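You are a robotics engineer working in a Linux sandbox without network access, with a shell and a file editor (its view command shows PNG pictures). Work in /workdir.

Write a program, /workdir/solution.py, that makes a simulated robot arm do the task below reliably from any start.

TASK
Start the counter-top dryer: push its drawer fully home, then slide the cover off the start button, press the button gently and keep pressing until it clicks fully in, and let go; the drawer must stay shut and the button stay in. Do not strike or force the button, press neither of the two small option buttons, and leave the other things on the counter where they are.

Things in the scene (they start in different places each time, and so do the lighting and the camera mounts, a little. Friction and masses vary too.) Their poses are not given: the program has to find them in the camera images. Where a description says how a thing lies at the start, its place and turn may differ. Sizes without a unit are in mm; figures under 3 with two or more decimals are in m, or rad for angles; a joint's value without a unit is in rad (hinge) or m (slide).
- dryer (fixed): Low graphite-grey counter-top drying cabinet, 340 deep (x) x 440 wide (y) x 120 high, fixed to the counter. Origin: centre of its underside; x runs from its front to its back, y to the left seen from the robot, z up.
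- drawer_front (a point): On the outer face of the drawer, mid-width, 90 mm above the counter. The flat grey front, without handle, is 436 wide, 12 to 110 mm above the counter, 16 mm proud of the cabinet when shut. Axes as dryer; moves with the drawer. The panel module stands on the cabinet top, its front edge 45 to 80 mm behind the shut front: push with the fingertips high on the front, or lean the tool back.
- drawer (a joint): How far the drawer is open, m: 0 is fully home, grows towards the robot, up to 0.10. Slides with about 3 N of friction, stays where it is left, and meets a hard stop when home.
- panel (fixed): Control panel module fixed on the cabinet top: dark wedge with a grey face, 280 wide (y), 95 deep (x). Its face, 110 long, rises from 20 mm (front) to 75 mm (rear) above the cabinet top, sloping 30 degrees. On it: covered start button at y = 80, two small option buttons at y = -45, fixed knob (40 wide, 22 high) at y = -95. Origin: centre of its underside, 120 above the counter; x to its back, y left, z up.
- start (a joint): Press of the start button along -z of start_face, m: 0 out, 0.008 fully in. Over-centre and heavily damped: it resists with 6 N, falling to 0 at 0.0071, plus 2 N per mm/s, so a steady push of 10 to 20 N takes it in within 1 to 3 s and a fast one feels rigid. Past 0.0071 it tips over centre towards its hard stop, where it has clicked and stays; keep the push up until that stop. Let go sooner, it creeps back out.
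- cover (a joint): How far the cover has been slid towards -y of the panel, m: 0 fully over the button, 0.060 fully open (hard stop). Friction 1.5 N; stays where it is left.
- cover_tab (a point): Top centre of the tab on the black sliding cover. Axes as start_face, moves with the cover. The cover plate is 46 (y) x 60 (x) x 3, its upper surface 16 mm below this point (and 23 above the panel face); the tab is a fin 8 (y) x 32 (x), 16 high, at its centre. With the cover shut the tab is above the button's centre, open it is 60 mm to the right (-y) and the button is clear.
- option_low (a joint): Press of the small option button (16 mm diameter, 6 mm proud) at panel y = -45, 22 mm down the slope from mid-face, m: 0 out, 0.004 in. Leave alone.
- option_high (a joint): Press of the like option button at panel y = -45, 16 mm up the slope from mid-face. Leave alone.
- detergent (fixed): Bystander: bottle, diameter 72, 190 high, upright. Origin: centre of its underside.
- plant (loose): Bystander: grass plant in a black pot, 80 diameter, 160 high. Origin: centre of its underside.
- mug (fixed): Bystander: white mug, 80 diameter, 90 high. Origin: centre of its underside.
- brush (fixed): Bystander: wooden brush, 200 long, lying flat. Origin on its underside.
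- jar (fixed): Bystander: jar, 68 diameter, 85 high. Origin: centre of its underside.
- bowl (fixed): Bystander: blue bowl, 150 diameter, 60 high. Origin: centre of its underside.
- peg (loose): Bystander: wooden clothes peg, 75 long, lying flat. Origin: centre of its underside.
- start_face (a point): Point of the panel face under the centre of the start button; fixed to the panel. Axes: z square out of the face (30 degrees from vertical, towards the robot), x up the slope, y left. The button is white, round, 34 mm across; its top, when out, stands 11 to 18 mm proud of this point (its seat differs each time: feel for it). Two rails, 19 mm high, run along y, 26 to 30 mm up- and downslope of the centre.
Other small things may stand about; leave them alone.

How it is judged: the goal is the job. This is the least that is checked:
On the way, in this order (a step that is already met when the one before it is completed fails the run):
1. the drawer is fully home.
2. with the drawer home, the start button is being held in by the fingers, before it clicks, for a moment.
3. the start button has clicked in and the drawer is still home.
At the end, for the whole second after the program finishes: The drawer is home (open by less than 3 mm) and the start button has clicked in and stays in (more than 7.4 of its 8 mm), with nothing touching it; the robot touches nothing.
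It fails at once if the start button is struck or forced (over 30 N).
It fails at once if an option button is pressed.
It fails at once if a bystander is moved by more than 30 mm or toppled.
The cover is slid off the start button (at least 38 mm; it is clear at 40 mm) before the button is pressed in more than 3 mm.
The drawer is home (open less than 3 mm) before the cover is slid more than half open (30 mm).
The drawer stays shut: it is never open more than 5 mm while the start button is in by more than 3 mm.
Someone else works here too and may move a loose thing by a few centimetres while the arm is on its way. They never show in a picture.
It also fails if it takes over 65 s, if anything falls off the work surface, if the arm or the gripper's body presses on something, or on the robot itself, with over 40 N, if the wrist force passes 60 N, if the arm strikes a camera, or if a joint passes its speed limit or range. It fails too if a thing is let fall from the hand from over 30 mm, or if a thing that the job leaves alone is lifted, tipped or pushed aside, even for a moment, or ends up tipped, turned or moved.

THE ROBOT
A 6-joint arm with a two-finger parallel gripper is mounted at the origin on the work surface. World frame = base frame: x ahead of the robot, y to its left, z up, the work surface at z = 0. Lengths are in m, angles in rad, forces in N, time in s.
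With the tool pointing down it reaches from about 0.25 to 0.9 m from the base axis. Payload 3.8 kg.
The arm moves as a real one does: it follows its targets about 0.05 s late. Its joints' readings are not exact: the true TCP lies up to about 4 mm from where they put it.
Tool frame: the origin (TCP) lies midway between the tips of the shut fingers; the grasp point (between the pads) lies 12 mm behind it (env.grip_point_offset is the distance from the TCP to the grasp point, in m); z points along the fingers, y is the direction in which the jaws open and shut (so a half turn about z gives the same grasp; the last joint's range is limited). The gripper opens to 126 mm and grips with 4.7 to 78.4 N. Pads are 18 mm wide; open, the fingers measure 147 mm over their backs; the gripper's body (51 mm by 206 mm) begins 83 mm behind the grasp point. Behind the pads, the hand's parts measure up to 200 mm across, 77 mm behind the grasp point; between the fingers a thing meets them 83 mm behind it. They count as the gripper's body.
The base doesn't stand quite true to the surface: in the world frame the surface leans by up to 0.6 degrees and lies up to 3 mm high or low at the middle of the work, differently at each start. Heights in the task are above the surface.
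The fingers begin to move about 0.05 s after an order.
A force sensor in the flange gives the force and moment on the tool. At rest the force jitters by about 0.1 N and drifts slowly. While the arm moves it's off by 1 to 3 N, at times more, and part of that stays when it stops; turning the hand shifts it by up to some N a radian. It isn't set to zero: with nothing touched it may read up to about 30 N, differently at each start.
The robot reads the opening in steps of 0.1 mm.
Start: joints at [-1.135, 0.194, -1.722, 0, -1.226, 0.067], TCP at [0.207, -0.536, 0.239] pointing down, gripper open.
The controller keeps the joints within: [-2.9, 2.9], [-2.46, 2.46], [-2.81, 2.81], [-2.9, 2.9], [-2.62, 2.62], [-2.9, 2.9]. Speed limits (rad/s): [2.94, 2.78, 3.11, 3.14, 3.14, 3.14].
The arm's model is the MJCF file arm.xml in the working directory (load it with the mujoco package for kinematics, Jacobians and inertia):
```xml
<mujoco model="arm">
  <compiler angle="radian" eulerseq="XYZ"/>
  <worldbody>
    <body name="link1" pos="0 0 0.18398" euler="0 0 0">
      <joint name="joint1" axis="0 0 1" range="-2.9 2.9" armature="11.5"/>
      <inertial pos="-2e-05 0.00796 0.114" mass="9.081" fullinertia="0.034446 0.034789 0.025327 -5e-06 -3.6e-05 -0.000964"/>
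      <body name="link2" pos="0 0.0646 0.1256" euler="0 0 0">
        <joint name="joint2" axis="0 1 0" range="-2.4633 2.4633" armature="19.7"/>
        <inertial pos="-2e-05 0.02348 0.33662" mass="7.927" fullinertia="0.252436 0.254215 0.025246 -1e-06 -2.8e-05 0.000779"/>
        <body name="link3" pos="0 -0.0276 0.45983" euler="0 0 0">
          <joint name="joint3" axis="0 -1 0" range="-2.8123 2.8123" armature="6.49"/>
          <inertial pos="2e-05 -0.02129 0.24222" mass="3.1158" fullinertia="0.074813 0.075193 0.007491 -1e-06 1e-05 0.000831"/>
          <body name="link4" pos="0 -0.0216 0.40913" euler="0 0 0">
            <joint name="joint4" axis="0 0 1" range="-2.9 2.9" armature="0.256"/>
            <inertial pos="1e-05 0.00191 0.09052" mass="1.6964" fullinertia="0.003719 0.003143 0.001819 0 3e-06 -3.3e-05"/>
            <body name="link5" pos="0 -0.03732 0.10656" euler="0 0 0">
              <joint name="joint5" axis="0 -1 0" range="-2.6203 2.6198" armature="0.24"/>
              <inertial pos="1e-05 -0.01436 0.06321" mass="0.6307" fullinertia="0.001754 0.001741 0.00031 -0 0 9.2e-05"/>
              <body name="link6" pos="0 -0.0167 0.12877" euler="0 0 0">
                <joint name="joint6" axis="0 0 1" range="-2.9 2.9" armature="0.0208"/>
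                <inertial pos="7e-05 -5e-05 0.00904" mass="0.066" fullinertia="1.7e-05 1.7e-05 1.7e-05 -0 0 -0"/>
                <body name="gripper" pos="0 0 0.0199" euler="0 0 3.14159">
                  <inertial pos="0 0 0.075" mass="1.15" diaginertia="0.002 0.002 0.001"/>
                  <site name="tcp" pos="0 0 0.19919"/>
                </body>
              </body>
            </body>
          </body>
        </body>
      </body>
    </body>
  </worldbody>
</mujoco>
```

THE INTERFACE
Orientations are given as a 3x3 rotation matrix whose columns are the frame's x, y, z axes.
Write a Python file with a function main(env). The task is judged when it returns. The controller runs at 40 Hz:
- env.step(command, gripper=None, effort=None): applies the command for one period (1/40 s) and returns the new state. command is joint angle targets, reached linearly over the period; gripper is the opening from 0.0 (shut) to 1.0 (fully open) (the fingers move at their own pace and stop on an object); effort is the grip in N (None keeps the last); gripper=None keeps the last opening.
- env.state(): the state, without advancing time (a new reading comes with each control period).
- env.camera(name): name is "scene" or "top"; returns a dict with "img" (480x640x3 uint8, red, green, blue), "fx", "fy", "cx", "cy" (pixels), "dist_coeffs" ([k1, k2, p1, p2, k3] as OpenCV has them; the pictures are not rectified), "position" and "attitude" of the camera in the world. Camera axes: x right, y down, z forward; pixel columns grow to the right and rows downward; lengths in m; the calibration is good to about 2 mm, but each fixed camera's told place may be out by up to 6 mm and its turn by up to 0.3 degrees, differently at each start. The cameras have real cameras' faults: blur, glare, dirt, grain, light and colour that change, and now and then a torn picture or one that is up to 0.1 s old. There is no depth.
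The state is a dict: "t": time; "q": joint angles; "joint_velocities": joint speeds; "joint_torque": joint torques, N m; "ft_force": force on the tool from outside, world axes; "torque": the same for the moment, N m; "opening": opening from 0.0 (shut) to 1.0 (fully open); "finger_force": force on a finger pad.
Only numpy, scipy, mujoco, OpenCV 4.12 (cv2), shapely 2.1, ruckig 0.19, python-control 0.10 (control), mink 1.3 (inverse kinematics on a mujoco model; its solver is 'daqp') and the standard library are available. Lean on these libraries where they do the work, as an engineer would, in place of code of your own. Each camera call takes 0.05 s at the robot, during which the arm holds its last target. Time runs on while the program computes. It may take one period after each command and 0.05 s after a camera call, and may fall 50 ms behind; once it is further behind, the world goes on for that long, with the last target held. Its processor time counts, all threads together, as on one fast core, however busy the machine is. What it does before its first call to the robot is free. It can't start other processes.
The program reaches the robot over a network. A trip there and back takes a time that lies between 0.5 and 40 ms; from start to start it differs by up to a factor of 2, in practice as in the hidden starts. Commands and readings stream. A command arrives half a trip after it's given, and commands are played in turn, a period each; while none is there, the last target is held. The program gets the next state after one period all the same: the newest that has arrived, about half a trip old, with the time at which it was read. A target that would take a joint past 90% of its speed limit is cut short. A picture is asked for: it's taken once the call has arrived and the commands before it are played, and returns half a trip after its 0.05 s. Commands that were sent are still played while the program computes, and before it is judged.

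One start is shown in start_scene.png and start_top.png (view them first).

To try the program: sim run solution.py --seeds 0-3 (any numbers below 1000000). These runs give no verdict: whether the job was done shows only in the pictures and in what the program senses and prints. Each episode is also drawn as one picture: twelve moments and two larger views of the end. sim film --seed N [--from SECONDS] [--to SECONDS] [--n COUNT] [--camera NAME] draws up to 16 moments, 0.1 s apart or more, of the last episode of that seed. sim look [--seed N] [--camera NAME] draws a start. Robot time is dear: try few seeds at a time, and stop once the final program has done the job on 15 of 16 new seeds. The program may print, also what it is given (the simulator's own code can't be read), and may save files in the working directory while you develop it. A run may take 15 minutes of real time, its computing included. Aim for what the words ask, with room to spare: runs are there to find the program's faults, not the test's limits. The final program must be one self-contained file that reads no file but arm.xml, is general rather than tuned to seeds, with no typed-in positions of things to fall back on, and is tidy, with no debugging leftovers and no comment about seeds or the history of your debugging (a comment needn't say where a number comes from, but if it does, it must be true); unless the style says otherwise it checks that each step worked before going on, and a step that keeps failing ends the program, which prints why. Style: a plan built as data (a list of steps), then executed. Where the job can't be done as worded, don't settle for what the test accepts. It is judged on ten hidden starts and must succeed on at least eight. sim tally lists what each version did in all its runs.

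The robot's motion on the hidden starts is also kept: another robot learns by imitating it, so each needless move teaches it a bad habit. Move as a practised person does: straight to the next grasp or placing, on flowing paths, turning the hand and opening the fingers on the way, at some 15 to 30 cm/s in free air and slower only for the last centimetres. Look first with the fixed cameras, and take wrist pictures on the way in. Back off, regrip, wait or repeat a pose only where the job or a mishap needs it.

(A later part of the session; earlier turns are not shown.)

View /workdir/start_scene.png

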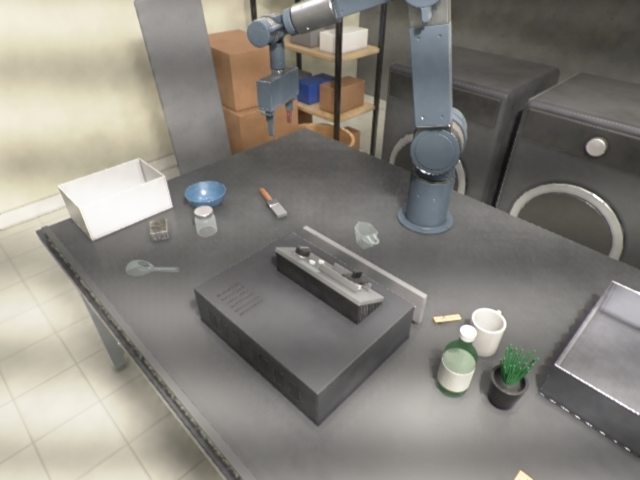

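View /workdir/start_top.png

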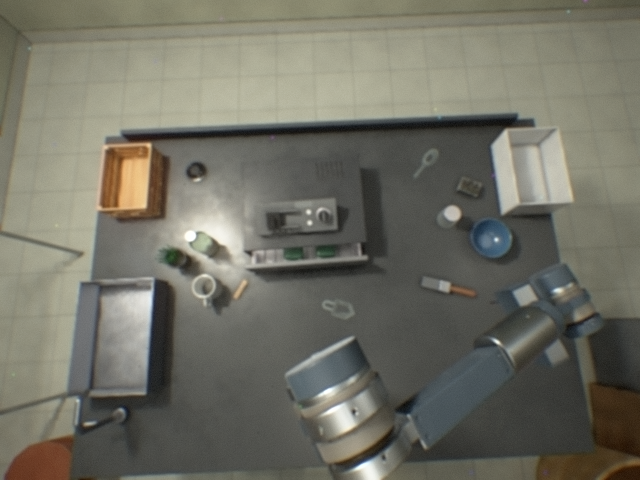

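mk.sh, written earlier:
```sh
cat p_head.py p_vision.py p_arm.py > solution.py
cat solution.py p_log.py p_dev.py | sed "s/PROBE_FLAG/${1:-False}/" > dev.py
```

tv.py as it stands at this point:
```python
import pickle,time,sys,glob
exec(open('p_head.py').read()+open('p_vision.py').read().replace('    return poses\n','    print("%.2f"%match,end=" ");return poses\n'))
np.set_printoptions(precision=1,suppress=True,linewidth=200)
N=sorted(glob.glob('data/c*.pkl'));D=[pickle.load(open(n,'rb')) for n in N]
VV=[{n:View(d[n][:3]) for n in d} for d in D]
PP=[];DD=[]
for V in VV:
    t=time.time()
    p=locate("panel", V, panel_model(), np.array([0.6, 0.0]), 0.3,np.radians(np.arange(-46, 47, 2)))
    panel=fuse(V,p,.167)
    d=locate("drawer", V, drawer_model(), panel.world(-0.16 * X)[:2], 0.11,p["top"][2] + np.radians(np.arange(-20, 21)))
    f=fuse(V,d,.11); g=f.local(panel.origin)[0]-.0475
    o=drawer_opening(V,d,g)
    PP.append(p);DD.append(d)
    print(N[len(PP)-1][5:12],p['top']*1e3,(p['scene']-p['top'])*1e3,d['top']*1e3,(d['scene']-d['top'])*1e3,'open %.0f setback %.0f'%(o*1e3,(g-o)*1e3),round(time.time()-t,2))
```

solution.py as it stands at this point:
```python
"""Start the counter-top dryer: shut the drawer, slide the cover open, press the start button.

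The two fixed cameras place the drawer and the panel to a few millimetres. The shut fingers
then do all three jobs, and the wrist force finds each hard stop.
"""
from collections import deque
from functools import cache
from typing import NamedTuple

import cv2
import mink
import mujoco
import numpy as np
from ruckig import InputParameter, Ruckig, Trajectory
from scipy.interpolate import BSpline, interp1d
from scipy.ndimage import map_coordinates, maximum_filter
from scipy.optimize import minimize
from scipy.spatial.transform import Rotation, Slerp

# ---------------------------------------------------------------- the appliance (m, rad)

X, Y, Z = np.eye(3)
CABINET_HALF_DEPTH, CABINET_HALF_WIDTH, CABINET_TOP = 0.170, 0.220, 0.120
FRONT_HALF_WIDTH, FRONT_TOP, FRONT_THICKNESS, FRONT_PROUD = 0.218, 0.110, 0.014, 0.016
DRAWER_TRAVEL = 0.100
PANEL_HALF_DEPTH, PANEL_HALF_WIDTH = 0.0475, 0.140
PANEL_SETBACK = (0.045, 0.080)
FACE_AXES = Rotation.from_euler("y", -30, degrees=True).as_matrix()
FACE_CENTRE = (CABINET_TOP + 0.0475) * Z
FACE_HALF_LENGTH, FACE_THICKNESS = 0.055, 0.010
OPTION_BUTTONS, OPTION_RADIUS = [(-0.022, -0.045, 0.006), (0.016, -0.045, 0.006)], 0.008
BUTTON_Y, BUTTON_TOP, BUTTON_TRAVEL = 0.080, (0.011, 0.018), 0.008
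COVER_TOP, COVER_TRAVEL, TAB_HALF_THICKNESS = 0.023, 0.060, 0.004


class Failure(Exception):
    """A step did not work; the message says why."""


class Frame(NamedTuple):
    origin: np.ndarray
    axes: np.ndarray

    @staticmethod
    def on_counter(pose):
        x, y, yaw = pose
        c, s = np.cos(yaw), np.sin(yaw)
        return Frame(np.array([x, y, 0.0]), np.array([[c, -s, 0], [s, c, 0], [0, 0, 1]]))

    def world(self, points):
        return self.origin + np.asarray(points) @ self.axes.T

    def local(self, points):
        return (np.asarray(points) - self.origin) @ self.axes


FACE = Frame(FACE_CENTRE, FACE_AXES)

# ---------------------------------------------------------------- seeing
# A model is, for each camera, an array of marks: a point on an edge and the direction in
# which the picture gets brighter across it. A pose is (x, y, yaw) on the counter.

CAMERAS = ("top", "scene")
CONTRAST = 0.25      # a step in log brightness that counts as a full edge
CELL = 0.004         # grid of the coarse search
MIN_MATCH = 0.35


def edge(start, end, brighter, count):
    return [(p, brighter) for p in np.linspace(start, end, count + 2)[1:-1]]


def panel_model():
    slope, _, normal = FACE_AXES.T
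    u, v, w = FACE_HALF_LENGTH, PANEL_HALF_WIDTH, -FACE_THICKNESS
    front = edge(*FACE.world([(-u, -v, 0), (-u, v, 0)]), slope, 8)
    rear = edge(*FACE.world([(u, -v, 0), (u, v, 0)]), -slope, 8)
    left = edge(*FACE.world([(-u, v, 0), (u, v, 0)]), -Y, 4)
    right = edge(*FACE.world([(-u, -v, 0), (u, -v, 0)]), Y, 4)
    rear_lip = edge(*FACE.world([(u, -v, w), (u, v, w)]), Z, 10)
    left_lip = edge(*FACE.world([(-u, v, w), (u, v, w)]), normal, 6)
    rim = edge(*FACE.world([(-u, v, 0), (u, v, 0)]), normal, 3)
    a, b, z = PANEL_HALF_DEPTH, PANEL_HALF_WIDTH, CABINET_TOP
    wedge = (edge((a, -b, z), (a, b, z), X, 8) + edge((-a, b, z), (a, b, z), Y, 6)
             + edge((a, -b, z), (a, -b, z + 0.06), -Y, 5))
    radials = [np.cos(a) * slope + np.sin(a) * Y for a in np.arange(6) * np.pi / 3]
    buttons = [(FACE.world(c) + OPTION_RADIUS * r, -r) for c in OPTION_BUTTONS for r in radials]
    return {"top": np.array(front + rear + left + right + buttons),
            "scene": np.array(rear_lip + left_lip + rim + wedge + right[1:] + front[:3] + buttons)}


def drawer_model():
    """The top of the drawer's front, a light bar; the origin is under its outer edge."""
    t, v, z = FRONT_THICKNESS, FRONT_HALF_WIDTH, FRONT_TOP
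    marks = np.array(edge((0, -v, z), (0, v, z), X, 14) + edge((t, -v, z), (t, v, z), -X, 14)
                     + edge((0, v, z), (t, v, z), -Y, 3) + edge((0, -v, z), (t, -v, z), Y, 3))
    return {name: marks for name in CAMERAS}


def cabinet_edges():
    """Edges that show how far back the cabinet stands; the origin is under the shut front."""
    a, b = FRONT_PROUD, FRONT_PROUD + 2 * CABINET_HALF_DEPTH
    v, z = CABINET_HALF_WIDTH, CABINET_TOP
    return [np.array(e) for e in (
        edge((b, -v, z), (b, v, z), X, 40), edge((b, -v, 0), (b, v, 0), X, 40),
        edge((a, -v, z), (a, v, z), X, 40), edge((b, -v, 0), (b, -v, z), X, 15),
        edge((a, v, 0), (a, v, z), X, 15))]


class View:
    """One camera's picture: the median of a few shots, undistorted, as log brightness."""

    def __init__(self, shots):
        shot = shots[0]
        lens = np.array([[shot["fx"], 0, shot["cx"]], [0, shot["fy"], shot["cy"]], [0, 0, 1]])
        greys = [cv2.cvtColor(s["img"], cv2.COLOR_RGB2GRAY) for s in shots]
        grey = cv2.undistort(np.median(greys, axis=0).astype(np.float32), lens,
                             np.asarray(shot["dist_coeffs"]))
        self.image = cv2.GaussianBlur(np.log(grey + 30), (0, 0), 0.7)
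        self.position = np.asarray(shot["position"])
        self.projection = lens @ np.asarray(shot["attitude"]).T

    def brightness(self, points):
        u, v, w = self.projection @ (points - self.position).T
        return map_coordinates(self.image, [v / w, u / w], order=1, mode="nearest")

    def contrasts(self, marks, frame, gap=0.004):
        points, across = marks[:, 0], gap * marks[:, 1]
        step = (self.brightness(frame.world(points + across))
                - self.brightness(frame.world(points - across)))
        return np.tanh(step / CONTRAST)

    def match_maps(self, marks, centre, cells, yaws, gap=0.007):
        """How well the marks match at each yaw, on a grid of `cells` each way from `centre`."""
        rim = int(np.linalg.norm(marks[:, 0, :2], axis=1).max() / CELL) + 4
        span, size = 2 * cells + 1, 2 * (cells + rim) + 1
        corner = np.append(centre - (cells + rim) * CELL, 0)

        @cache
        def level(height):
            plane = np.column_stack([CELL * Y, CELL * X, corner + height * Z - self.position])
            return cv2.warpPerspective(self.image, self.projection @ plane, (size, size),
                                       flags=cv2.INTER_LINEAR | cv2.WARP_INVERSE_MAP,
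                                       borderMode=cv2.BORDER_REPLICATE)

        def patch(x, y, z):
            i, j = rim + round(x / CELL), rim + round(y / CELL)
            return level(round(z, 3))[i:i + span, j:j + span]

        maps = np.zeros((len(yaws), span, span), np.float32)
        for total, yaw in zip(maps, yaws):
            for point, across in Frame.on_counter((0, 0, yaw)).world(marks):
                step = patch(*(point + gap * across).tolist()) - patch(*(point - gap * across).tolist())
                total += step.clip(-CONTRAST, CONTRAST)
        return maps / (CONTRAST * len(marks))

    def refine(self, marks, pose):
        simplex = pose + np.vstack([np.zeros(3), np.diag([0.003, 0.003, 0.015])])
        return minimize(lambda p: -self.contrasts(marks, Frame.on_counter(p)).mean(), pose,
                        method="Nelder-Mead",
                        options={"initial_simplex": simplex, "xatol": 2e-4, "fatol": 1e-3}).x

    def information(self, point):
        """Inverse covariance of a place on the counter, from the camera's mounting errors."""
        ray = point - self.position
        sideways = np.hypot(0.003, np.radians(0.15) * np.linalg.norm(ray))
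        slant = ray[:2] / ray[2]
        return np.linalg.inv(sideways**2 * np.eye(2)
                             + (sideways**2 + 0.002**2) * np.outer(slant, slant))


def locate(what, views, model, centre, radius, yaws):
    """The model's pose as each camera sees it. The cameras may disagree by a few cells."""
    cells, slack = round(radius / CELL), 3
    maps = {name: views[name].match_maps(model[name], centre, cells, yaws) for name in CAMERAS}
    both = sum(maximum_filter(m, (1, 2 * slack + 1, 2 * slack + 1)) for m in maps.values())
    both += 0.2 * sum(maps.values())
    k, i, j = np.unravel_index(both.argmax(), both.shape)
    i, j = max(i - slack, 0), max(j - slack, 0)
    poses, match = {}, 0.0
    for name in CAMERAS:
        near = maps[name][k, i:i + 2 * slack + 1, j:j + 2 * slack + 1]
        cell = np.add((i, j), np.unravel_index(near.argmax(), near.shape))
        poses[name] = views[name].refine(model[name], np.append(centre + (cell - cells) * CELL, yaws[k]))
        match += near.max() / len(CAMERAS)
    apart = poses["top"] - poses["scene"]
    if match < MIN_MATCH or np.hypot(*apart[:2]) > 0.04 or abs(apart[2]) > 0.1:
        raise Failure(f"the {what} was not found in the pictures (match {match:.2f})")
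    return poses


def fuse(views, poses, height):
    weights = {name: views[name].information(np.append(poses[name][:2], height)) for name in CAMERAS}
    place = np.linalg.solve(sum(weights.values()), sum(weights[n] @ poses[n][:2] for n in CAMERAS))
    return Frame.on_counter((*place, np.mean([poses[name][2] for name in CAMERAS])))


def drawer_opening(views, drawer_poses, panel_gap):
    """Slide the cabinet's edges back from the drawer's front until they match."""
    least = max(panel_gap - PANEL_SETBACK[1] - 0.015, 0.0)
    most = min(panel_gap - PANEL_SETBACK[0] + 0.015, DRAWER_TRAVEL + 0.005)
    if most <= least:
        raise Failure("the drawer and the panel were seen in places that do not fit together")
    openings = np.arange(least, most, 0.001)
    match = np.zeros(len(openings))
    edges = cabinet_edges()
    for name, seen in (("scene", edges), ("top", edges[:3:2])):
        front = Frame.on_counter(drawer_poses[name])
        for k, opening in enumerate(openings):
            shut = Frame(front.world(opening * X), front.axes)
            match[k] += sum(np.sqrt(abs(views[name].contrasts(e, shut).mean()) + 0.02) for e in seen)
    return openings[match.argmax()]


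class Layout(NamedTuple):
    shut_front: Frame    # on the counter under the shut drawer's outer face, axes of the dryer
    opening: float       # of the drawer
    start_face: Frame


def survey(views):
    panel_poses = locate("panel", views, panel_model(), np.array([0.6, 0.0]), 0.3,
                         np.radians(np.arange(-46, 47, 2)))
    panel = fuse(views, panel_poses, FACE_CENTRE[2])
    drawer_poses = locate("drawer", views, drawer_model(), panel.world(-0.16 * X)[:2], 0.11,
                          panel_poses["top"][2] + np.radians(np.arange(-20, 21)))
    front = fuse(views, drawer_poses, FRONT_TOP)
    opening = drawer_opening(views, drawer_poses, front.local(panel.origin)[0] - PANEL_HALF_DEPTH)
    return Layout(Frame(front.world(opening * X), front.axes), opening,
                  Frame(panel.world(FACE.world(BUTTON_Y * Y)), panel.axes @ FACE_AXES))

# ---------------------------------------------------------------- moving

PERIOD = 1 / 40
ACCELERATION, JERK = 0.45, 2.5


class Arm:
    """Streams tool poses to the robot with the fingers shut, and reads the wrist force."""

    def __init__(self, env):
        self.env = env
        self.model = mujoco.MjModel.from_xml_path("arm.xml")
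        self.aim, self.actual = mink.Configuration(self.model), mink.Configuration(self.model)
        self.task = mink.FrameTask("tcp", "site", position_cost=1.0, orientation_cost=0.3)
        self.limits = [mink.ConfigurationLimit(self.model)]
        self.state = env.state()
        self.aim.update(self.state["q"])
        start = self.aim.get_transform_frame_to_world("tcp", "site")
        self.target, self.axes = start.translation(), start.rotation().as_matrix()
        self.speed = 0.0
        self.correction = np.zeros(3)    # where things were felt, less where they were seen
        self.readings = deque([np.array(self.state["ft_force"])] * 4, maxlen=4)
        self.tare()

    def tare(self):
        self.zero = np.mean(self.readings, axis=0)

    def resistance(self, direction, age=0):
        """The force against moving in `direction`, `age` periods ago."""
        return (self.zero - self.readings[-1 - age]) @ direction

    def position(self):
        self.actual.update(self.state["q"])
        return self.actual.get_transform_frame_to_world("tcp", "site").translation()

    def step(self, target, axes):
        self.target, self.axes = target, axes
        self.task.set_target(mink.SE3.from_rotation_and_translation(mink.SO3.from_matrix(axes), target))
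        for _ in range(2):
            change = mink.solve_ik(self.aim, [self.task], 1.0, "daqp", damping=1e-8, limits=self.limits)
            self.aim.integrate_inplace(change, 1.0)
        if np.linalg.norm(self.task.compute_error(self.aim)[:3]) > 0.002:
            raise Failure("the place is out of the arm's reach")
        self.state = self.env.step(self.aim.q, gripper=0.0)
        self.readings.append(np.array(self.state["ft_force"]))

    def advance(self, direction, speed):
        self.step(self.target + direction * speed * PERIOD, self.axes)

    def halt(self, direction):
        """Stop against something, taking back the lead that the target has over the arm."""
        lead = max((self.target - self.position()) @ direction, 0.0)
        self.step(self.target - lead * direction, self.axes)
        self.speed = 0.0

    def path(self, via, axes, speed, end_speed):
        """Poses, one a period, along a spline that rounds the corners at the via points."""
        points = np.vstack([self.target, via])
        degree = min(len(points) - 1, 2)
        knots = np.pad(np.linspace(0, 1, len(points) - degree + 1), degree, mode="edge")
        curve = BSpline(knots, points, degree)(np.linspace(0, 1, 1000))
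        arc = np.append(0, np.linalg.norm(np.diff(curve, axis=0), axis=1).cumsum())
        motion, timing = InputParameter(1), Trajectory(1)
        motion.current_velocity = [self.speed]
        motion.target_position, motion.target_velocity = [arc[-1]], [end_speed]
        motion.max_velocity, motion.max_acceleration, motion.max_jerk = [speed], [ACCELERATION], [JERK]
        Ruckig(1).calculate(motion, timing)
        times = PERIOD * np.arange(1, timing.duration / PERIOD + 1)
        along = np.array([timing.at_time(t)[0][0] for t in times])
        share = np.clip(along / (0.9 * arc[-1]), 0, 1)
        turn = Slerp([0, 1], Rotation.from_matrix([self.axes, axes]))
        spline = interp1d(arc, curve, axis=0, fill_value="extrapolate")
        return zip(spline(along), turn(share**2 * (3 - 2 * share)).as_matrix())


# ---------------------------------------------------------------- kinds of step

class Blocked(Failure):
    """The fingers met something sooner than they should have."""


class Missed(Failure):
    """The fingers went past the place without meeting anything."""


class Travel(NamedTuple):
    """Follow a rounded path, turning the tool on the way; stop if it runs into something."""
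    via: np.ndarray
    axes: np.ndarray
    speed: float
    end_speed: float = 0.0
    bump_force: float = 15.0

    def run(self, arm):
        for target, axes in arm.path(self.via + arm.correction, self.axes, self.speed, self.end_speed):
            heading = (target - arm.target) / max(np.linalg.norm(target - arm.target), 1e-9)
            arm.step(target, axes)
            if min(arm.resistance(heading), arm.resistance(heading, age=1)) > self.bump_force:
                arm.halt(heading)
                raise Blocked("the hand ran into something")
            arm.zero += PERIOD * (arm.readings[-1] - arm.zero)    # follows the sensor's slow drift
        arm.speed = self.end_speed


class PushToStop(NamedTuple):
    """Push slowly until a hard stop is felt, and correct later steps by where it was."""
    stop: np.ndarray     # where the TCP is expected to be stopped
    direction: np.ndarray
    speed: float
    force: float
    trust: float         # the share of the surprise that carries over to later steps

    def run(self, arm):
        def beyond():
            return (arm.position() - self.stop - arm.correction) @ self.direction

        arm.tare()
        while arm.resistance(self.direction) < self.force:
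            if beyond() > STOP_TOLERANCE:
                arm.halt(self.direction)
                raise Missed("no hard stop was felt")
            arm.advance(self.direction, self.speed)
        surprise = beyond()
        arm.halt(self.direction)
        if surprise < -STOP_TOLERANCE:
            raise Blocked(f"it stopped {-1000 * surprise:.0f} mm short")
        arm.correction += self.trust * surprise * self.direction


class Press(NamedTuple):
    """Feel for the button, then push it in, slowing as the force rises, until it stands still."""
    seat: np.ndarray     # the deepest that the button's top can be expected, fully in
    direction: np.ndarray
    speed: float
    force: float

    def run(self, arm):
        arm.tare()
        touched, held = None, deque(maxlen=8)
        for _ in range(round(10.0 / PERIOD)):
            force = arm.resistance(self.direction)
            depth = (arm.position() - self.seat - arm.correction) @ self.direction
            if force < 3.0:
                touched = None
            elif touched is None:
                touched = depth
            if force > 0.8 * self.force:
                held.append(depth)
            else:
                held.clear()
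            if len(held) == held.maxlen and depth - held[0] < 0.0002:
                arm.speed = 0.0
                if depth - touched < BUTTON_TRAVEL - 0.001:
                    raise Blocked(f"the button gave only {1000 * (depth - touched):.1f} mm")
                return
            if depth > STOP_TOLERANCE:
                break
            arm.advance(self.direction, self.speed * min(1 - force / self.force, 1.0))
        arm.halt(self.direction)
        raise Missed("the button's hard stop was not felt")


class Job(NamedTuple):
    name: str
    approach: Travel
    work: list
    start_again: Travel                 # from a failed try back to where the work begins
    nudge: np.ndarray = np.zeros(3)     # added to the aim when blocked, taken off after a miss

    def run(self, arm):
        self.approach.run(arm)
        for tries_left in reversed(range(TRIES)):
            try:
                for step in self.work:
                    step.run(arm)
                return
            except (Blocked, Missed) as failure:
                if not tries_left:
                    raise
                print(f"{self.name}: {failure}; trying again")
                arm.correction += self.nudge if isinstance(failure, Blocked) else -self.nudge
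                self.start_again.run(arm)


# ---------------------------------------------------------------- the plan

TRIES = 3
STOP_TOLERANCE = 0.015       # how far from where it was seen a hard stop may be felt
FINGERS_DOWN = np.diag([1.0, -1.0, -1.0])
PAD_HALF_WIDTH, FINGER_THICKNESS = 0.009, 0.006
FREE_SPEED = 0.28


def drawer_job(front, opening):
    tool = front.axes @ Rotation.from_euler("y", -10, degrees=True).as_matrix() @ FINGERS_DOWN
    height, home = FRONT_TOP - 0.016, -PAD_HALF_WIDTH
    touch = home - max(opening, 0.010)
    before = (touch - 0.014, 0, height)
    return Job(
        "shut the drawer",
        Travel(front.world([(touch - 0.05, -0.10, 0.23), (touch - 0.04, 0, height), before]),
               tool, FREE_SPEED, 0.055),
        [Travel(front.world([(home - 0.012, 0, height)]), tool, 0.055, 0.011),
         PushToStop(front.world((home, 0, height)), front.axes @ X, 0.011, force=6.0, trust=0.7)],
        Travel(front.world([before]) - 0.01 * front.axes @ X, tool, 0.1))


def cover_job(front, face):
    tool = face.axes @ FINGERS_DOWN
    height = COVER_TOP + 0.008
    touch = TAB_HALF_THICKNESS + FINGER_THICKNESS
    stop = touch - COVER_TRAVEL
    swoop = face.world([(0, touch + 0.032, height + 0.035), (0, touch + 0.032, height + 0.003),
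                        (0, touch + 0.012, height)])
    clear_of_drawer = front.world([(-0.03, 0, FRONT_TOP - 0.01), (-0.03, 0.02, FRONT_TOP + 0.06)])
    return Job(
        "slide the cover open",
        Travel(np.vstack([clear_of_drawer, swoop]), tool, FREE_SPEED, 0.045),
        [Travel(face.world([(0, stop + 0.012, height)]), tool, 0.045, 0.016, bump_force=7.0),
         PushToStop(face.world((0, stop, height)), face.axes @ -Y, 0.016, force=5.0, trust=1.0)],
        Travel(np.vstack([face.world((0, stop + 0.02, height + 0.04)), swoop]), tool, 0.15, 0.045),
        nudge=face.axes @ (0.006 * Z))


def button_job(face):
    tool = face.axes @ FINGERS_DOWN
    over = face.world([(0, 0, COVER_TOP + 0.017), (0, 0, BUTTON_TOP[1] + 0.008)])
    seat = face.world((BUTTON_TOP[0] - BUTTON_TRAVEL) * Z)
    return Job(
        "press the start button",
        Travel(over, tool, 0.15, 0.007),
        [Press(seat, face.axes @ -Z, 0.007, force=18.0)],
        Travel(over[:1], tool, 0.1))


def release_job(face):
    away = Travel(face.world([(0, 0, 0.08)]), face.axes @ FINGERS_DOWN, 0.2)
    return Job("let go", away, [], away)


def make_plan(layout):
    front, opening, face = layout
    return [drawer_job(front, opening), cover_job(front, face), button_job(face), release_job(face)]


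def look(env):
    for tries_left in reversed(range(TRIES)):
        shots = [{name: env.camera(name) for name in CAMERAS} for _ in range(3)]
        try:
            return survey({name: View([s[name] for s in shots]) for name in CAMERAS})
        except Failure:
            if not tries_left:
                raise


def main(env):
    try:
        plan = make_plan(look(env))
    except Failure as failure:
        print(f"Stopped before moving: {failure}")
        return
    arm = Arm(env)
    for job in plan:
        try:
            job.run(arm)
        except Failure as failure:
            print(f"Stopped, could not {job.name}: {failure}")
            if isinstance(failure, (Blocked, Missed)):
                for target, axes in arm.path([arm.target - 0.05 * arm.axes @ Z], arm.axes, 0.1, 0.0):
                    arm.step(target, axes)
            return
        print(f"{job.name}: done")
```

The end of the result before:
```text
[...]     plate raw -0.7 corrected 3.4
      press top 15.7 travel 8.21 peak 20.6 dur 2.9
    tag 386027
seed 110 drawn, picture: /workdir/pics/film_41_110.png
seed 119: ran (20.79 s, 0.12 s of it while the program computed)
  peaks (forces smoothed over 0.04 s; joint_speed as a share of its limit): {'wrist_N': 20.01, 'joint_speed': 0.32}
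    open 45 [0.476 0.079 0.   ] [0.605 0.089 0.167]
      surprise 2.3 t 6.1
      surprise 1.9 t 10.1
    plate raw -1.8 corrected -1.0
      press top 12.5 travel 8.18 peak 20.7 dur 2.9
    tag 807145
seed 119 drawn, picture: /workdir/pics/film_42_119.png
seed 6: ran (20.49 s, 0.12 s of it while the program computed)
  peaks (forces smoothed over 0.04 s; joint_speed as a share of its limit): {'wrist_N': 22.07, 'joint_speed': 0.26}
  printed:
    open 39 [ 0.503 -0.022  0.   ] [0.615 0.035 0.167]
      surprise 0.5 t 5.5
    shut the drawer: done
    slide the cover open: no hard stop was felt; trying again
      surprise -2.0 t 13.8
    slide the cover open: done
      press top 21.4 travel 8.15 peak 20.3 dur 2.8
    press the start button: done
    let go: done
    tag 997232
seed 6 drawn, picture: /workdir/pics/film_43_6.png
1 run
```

```bash
cd /workdir; python - <<'E'
s=open('p_arm.py').read()
s=s.replace('''        surprise = beyond()
        arm.halt(self.direction)
        if surprise < -STOP_TOLERANCE:
            raise Blocked(f"it stopped {-1000 * surprise:.0f} mm short")
        arm.correction += self.trust * surprise * self.direction
''','''        arm.correction += self.trust * beyond() * self.direction
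        arm.halt(self.direction)
''')
s=s.replace('''TRIES = 3
STOP_TOLERANCE = 0.015       # how far from where it was seen a hard stop may be felt
''','').replace('''kinds of step

''','''kinds of step

TRIES = 3
STOP_TOLERANCE = 0.020       # how far past its expected place a hard stop is still felt for


''')
s=s.replace('''        Travel(front.world([before]) - 0.01 * front.axes @ X, tool, 0.1))''','''        Travel(front.world([before]), tool, 0.1),
        nudge=front.axes @ (-0.008 * X))''')
s=s.replace('''                if depth - touched < BUTTON_TRAVEL - 0.001:
                    raise Blocked(f"the button gave only {1000 * (depth - touched):.1f} mm")
                return''','''                travel = depth - touched
                if travel < BUTTON_TRAVEL - 0.001:
                    raise Blocked(f"the button gave only {1000 * travel:.1f} mm")
                print(f"the button went in {1000 * travel:.1f} mm, to its hard stop")
                return''')
s=s.replace('''class Job(NamedTuple):
''','''class Job(NamedTuple):
    """One part of the task: get there, do the work, and start the work again if it fails."""
''')
s=s.replace('''    away = Travel(face.world([(0, 0, 0.08)]), face.axes @ FINGERS_DOWN, 0.2)
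    return Job("let go", away, [], away)''','''    return Job("let go", Travel(face.world([(0, 0, 0.08)]), face.axes @ FINGERS_DOWN, 0.2))''')
s=s.replace('''    work: list
    start_again: Travel                 # from''','''    work: Sequence = ()
    start_again: Travel | None = None   # from''')
s=s.replace('''                for target, axes in arm.path([arm.target - 0.05 * arm.axes @ Z], arm.axes, 0.1, 0.0):
                    arm.step(target, axes)
''','''                arm.withdraw()
''').replace('''    def path(self''','''    def withdraw(self):
        for target, axes in self.path([self.target - 0.05 * self.axes @ Z], self.axes, 0.1, 0.0):
            self.step(target, axes)

    def path(self''')
s=s.replace('''def drawer_job(front, opening):
''','''def drawer_job(front, opening):
    """Push high on the middle of the front, with the tool leaning back a little."""
''').replace('''def cover_job(front, face):
''','''def cover_job(front, face):
    """Come down beside the cover, square to the face, and push its tab at half height."""
''')
open('p_arm.py','w').write(s)
s=open('p_vision.py').read()
s=s.replace("np.array([0.6, 0.0]), 0.3,","SEARCH_CENTRE, SEARCH_RADIUS,").replace("MIN_MATCH = 0.35\n","MIN_MATCH = 0.35\nSEARCH_CENTRE, SEARCH_RADIUS = np.array([0.6, 0.0]), 0.3    # the arm's reach ahead of it\n")
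s=s.replace('''def fuse(views, poses, height):
''','''def fuse(views, poses, height):
    """One frame from both cameras' poses, each weighted by how well it can place things."""
''')
open('p_vision.py','w').write(s)
s=open('p_head.py').read().replace("from functools","from collections.abc import Sequence\nfrom functools")
open('p_head.py','w').write(s)
E
sh mk.sh; sed -n '/kinds of step/,$p' solution.py; sim run solution.py --seeds 200-207 | grep -v -e ': done' -e printed
```

```text
# ---------------------------------------------------------------- kinds of step

TRIES = 3
STOP_TOLERANCE = 0.020       # how far past its expected place a hard stop is still felt for


class Blocked(Failure):
    """The fingers met something sooner than they should have."""


class Missed(Failure):
    """The fingers went past the place without meeting anything."""


class Travel(NamedTuple):
    """Follow a rounded path, turning the tool on the way; stop if it runs into something."""
    via: np.ndarray
    axes: np.ndarray
    speed: float
    end_speed: float = 0.0
    bump_force: float = 15.0

    def run(self, arm):
        for target, axes in arm.path(self.via + arm.correction, self.axes, self.speed, self.end_speed):
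            heading = (target - arm.target) / max(np.linalg.norm(target - arm.target), 1e-9)
            arm.step(target, axes)
            if min(arm.resistance(heading), arm.resistance(heading, age=1)) > self.bump_force:
                arm.halt(heading)
                raise Blocked("the hand ran into something")
            arm.zero += PERIOD * (arm.readings[-1] - arm.zero)    # follows the sensor's slow drift
        arm.speed = self.end_speed


class PushToStop(NamedTuple):
    """Push slowly until a hard stop is felt, and correct later steps by where it was."""
    stop: np.ndarray     # where the TCP is expected to be stopped
    direction: np.ndarray
    speed: float
    force: float
    trust: float         # the share of the surprise that carries over to later steps

    def run(self, arm):
        def beyond():
            return (arm.position() - self.stop - arm.correction) @ self.direction

        arm.tare()
        while arm.resistance(self.direction) < self.force:
            if beyond() > STOP_TOLERANCE:
                arm.halt(self.direction)
                raise Missed("no hard stop was felt")
            arm.advance(self.direction, self.speed)
        arm.correction += self.trust * beyond() * self.direction
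        arm.halt(self.direction)


class Press(NamedTuple):
    """Feel for the button, then push it in, slowing as the force rises, until it stands still."""
    seat: np.ndarray     # the deepest that the button's top can be expected, fully in
    direction: np.ndarray
    speed: float
    force: float

    def run(self, arm):
        arm.tare()
        touched, held = None, deque(maxlen=8)
        for _ in range(round(10.0 / PERIOD)):
            force = arm.resistance(self.direction)
            depth = (arm.position() - self.seat - arm.correction) @ self.direction
            if force < 3.0:
                touched = None
            elif touched is None:
                touched = depth
            if force > 0.8 * self.force:
                held.append(depth)
            else:
                held.clear()
            if len(held) == held.maxlen and depth - held[0] < 0.0002:
                arm.speed = 0.0
                travel = depth - touched
                if travel < BUTTON_TRAVEL - 0.001:
                    raise Blocked(f"the button gave only {1000 * travel:.1f} mm")
                print(f"the button went in {1000 * travel:.1f} mm, to its hard stop")
                return
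            if depth > STOP_TOLERANCE:
                break
            arm.advance(self.direction, self.speed * min(1 - force / self.force, 1.0))
        arm.halt(self.direction)
        raise Missed("the button's hard stop was not felt")


class Job(NamedTuple):
    """One part of the task: get there, do the work, and start the work again if it fails."""
    name: str
    approach: Travel
    work: Sequence = ()
    start_again: Travel | None = None   # from a failed try back to where the work begins
    nudge: np.ndarray = np.zeros(3)     # added to the aim when blocked, taken off after a miss

    def run(self, arm):
        self.approach.run(arm)
        for tries_left in reversed(range(TRIES)):
            try:
                for step in self.work:
                    step.run(arm)
                return
            except (Blocked, Missed) as failure:
                if not tries_left:
                    raise
                print(f"{self.name}: {failure}; trying again")
                arm.correction += self.nudge if isinstance(failure, Blocked) else -self.nudge
                self.start_again.run(arm)


# ---------------------------------------------------------------- the plan

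FINGERS_DOWN = np.diag([1.0, -1.0, -1.0])
PAD_HALF_WIDTH, FINGER_THICKNESS = 0.009, 0.006
FREE_SPEED = 0.28


def drawer_job(front, opening):
    """Push high on the middle of the front, with the tool leaning back a little."""
    tool = front.axes @ Rotation.from_euler("y", -10, degrees=True).as_matrix() @ FINGERS_DOWN
    height, home = FRONT_TOP - 0.016, -PAD_HALF_WIDTH
    touch = home - max(opening, 0.010)
    before = (touch - 0.014, 0, height)
    return Job(
        "shut the drawer",
        Travel(front.world([(touch - 0.05, -0.10, 0.23), (touch - 0.04, 0, height), before]),
               tool, FREE_SPEED, 0.055),
        [Travel(front.world([(home - 0.012, 0, height)]), tool, 0.055, 0.011),
         PushToStop(front.world((home, 0, height)), front.axes @ X, 0.011, force=6.0, trust=0.7)],
        Travel(front.world([before]), tool, 0.1),
        nudge=front.axes @ (-0.008 * X))


def cover_job(front, face):
    """Come down beside the cover, square to the face, and push its tab at half height."""
    tool = face.axes @ FINGERS_DOWN
    height = COVER_TOP + 0.008
    touch = TAB_HALF_THICKNESS + FINGER_THICKNESS
    stop = touch - COVER_TRAVEL
    swoop = face.world([(0, touch + 0.032, height + 0.035), (0, touch + 0.032, height + 0.003),
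                        (0, touch + 0.012, height)])
    clear_of_drawer = front.world([(-0.03, 0, FRONT_TOP - 0.01), (-0.03, 0.02, FRONT_TOP + 0.06)])
    return Job(
        "slide the cover open",
        Travel(np.vstack([clear_of_drawer, swoop]), tool, FREE_SPEED, 0.045),
        [Travel(face.world([(0, stop + 0.012, height)]), tool, 0.045, 0.016, bump_force=7.0),
         PushToStop(face.world((0, stop, height)), face.axes @ -Y, 0.016, force=5.0, trust=1.0)],
        Travel(np.vstack([face.world((0, stop + 0.02, height + 0.04)), swoop]), tool, 0.15, 0.045),
        nudge=face.axes @ (0.006 * Z))


def button_job(face):
    tool = face.axes @ FINGERS_DOWN
    over = face.world([(0, 0, COVER_TOP + 0.017), (0, 0, BUTTON_TOP[1] + 0.008)])
    seat = face.world((BUTTON_TOP[0] - BUTTON_TRAVEL) * Z)
    return Job(
        "press the start button",
        Travel(over, tool, 0.15, 0.007),
        [Press(seat, face.axes @ -Z, 0.007, force=18.0)],
        Travel(over[:1], tool, 0.1))


def release_job(face):
    return Job("let go", Travel(face.world([(0, 0, 0.08)]), face.axes @ FINGERS_DOWN, 0.2))


def make_plan(layout):
    front, opening, face = layout
    return [drawer_job(front, opening), cover_job(front, face), button_job(face), release_job(face)]


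def look(env):
    for tries_left in reversed(range(TRIES)):
        shots = [{name: env.camera(name) for name in CAMERAS} for _ in range(3)]
        try:
            return survey({name: View([s[name] for s in shots]) for name in CAMERAS})
        except Failure:
            if not tries_left:
                raise


def main(env):
    try:
        plan = make_plan(look(env))
    except Failure as failure:
        print(f"Stopped before moving: {failure}")
        return
    arm = Arm(env)
    for job in plan:
        try:
            job.run(arm)
        except Failure as failure:
            print(f"Stopped, could not {job.name}: {failure}")
            if isinstance(failure, (Blocked, Missed)):
                arm.withdraw()
            return
        print(f"{job.name}: done")
seed 200: ran (18.17 s, 0.45 s of it while the program computed)
  peaks (forces smoothed over 0.04 s; joint_speed as a share of its limit): {'wrist_N': 24.12, 'joint_speed': 0.33}
    the button went in 8.2 mm, to its hard stop
seed 201: ran (17.47 s, 0.1 s of it while the program computed)
  peaks (forces smoothed over 0.04 s; joint_speed as a share of its limit): {'wrist_N': 18.33, 'joint_speed': 0.25}
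    the button went in 8.2 mm, to its hard stop
seed 202: ran (16.86 s, 0.34 s of it while the program computed)
  peaks (forces smoothed over 0.04 s; joint_speed as a share of its limit): {'wrist_N': 21.46, 'joint_speed': 0.26}
    the button went in 8.2 mm, to its hard stop
seed 203: ran (17.31 s, 0.23 s of it while the program computed)
  peaks (forces smoothed over 0.04 s; joint_speed as a share of its limit): {'wrist_N': 22.21, 'joint_speed': 0.31}
    the button went in 8.2 mm, to its hard stop
seed 204: ran (17.04 s, 0.26 s of it while the program computed)
  peaks (forces smoothed over 0.04 s; joint_speed as a share of its limit): {'wrist_N': 22.83, 'joint_speed': 0.33}
    the button went in 8.2 mm, to its hard stop
seed 205: ran (16.46 s, 0.22 s of it while the program computed)
  peaks (forces smoothed over 0.04 s; joint_speed as a share of its limit): {'wrist_N': 21.68, 'joint_speed': 0.36}
    the button went in 8.2 mm, to its hard stop
seed 206: ran (18.34 s, 0.23 s of it while the program computed)
  peaks (forces smoothed over 0.04 s; joint_speed as a share of its limit): {'wrist_N': 21.59, 'joint_speed': 0.23}
    the button went in 8.2 mm, to its hard stop
seed 207: ran (17.52 s, 0.23 s of it while the program computed)
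  peaks (forces smoothed over 0.04 s; joint_speed as a share of its limit): {'wrist_N': 20.54, 'joint_speed': 0.33}
    the button went in 8.2 mm, to its hard stop
seed 200 drawn, picture: /workdir/pics/film_51_200.png
seed 201 drawn, picture: /workdir/pics/film_51_201.png
seed 202 drawn, picture: /workdir/pics/film_51_202.png
seed 203 drawn, picture: /workdir/pics/film_51_203.png
seed 204 drawn, picture: /workdir/pics/film_51_204.png
seed 205 drawn, picture: /workdir/pics/film_51_205.png
seed 206 drawn, picture: /workdir/pics/film_51_206.png
seed 207 drawn, picture: /workdir/pics/film_51_207.png
8 run
```

```bash
cd /workdir; sim run solution.py --seeds 208-215 | grep -v -e ': done' -e printed -e drawn; python - <<'E'
import cv2,glob,numpy as np
T=[cv2.imread(glob.glob(f'pics/film_*_{s}.png')[0])[675:,600:][40:370,60:540] for s in range(200,216)]
cv2.imwrite('pics/ends.png',np.vstack([np.hstack(T[i:i+4]) for i in range(0,16,4)]))
T=[cv2.imread(glob.glob(f'pics/film_*_{s}.png')[0])[:225,:300][20:185,30:270] for s in range(200,216)]
T=[cv2.resize(t,None,fx=2,fy=2,interpolation=cv2.INTER_CUBIC) for t in T]
cv2.imwrite('pics/starts.png',np.vstack([np.hstack(T[i:i+4]) for i in range(0,16,4)]))
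E
sim tally
```

View /workdir/pics/ends.png

View /workdir/pics/starts.png

```text
seed 208: ran (17.25 s, 0.24 s of it while the program computed)
  peaks (forces smoothed over 0.04 s; joint_speed as a share of its limit): {'wrist_N': 22.65, 'joint_speed': 0.27}
    the button went in 8.2 mm, to its hard stop
seed 209: ran (17.23 s, 0.24 s of it while the program computed)
  peaks (forces smoothed over 0.04 s; joint_speed as a share of its limit): {'wrist_N': 21.99, 'joint_speed': 0.26}
    the button went in 8.2 mm, to its hard stop
seed 210: ran (16.71 s, 0.16 s of it while the program computed)
  peaks (forces smoothed over 0.04 s; joint_speed as a share of its limit): {'wrist_N': 21.49, 'joint_speed': 0.3}
    the button went in 8.2 mm, to its hard stop
seed 211: ran (17.69 s, 0.2 s of it while the program computed)
  peaks (forces smoothed over 0.04 s; joint_speed as a share of its limit): {'wrist_N': 21.54, 'joint_speed': 0.3}
    the button went in 8.1 mm, to its hard stop
seed 212: ran (15.53 s, 0.22 s of it while the program computed)
  peaks (forces smoothed over 0.04 s; joint_speed as a share of its limit): {'wrist_N': 21.18, 'joint_speed': 0.21}
    the button went in 8.2 mm, to its hard stop
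seed 213: ran (18.12 s, 0.18 s of it while the program computed)
  peaks (forces smoothed over 0.04 s; joint_speed as a share of its limit): {'wrist_N': 19.03, 'joint_speed': 0.36}
    the button went in 8.2 mm, to its hard stop
seed 214: ran (16.2 s, 0.2 s of it while the program computed)
  peaks (forces smoothed over 0.04 s; joint_speed as a share of its limit): {'wrist_N': 20.5, 'joint_speed': 0.36}
    the button went in 8.2 mm, to its hard stop
seed 215: ran (17.02 s, 0.32 s of it while the program computed)
  peaks (forces smoothed over 0.04 s; joint_speed as a share of its limit): {'wrist_N': 23.1, 'joint_speed': 0.22}
    the button went in 8.2 mm, to its hard stop
8 run
version 1, cap.py: 8 runs, on seeds 0-7; peak wrist force 0 N, highest fall 0 mm, largest shift of a thing to be left alone 0 mm
version 2, exp.py: 2 runs, on seeds 0-1; peak wrist force 31 N, highest fall 0 mm, largest shift of a thing to be left alone 0 mm
version 3, dev.py: 4 runs, on seeds 2-5; peak wrist force 30 N, highest fall 0 mm, largest shift of a thing to be left alone 0 mm
version 4, cap.py: 24 runs, on seeds 100-123; peak wrist force 0 N, highest fall 0 mm, largest shift of a thing to be left alone 0 mm
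version 5, dev.py: 4 runs, on seeds 103,105,110,119; peak wrist force 22 N, highest fall 0 mm, largest shift of a thing to be left alone 0 mm
version 6, fault.py: 1 runs, on seeds 6; peak wrist force 22 N, highest fall 0 mm, largest shift of a thing to be left alone 0 mm
version 7, solution.py as it stands: 16 runs, on seeds 200-215; peak wrist force 24 N, highest fall 0 mm, largest shift of a thing to be left alone 0 mm
```

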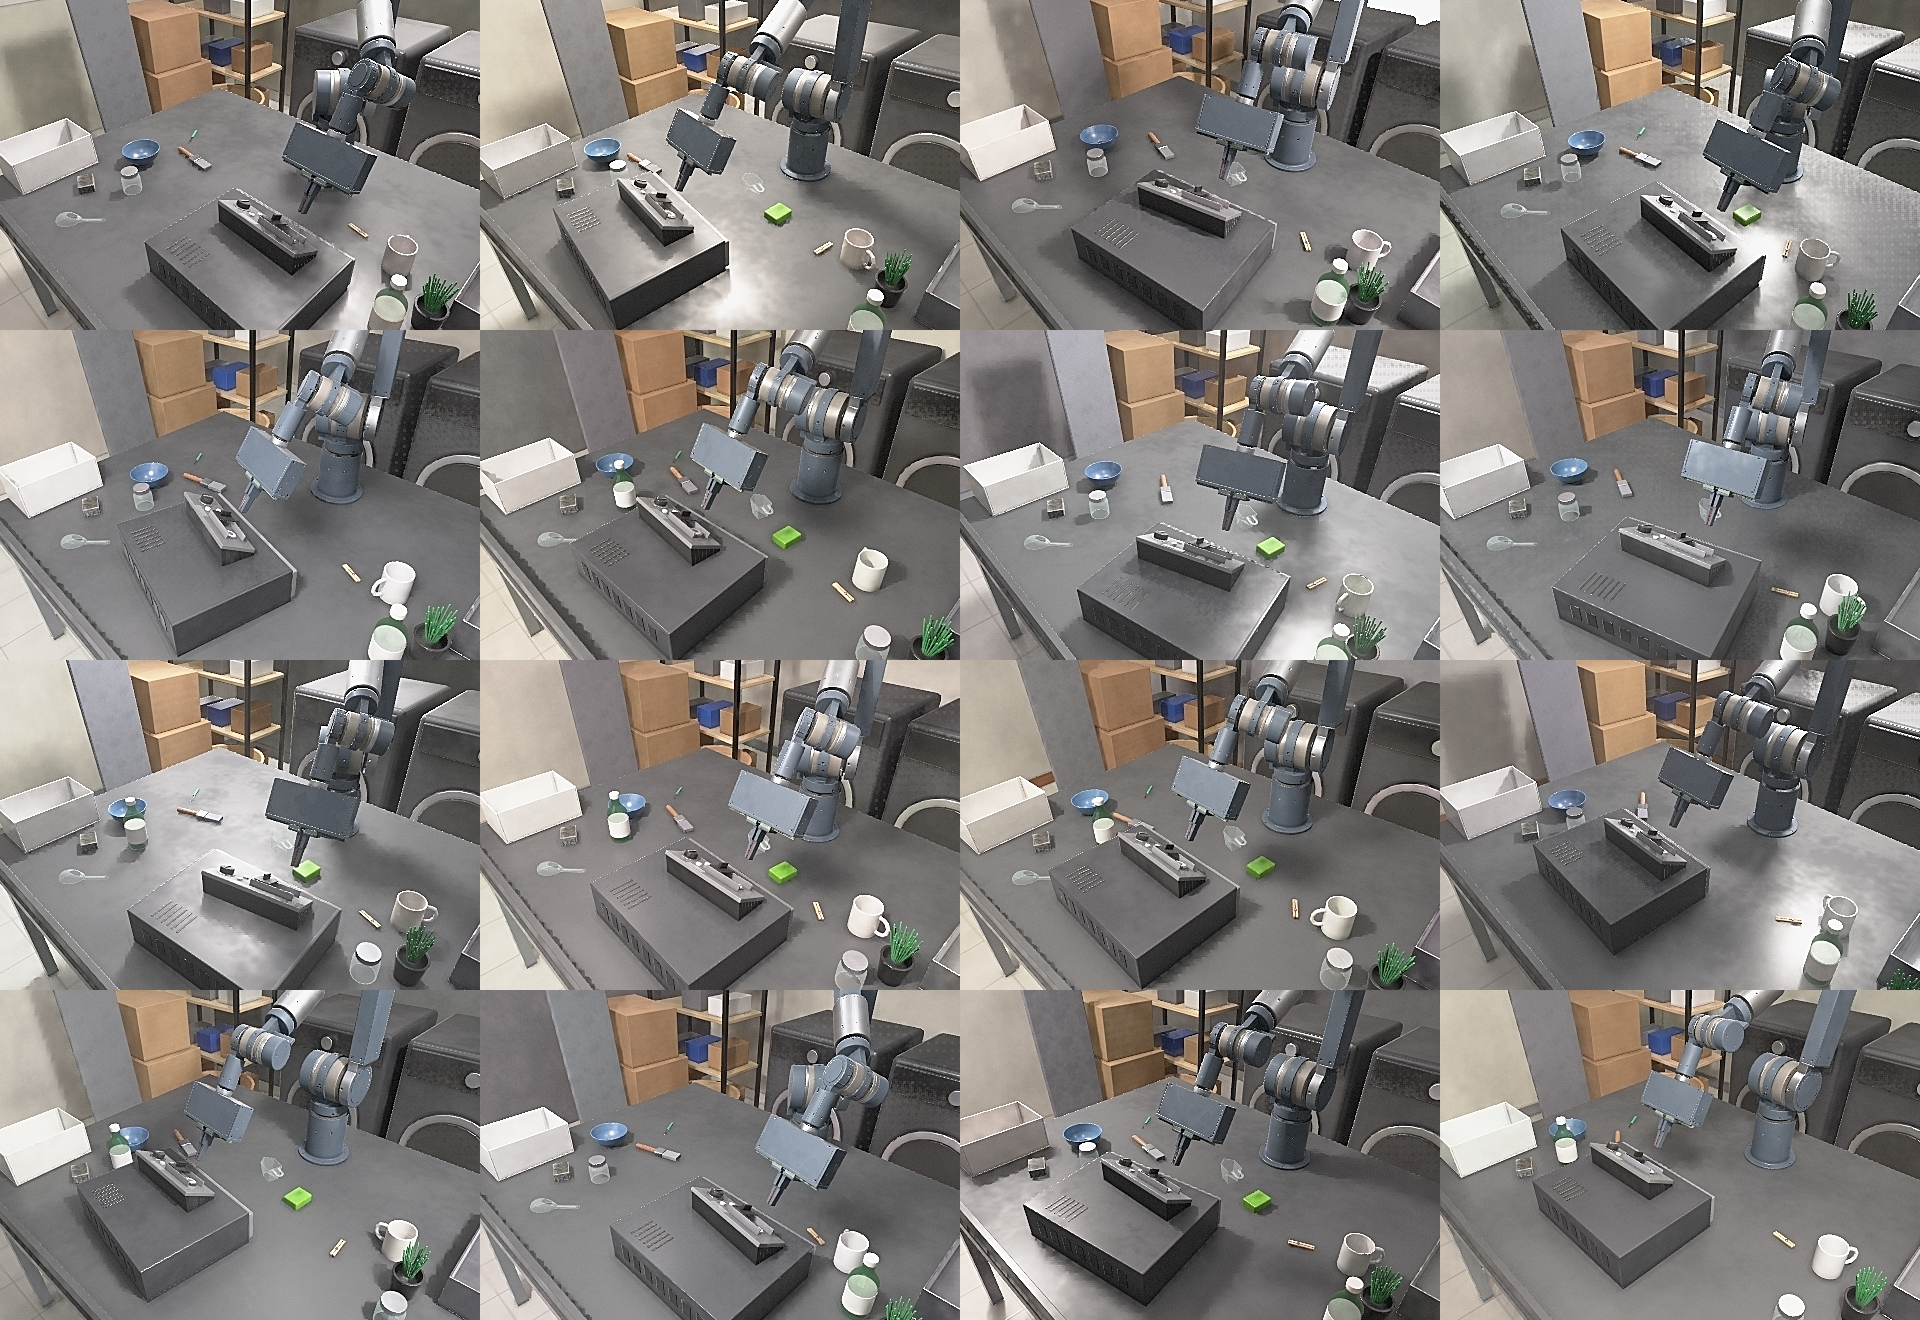

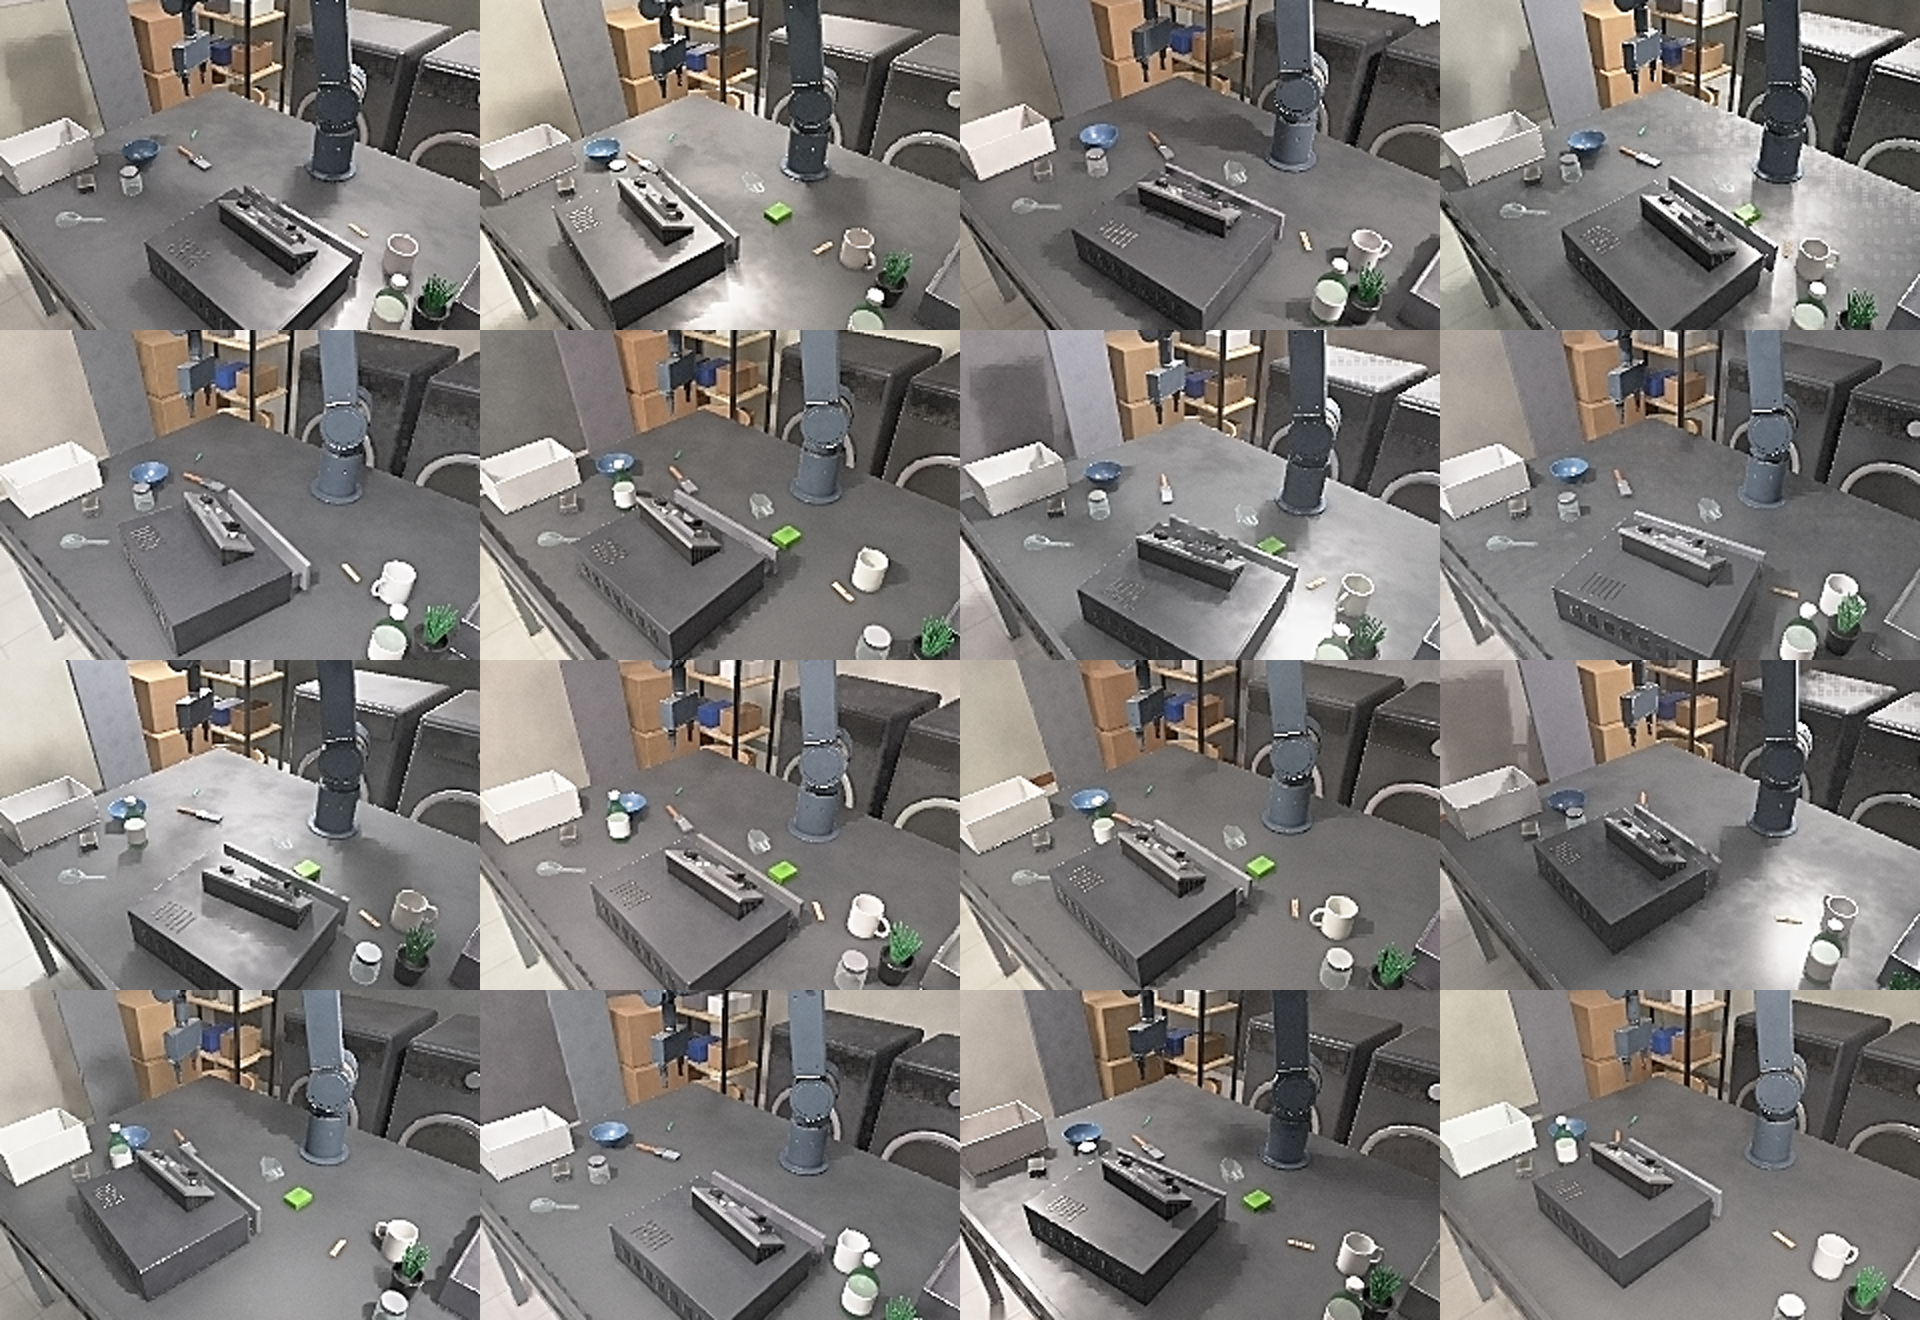

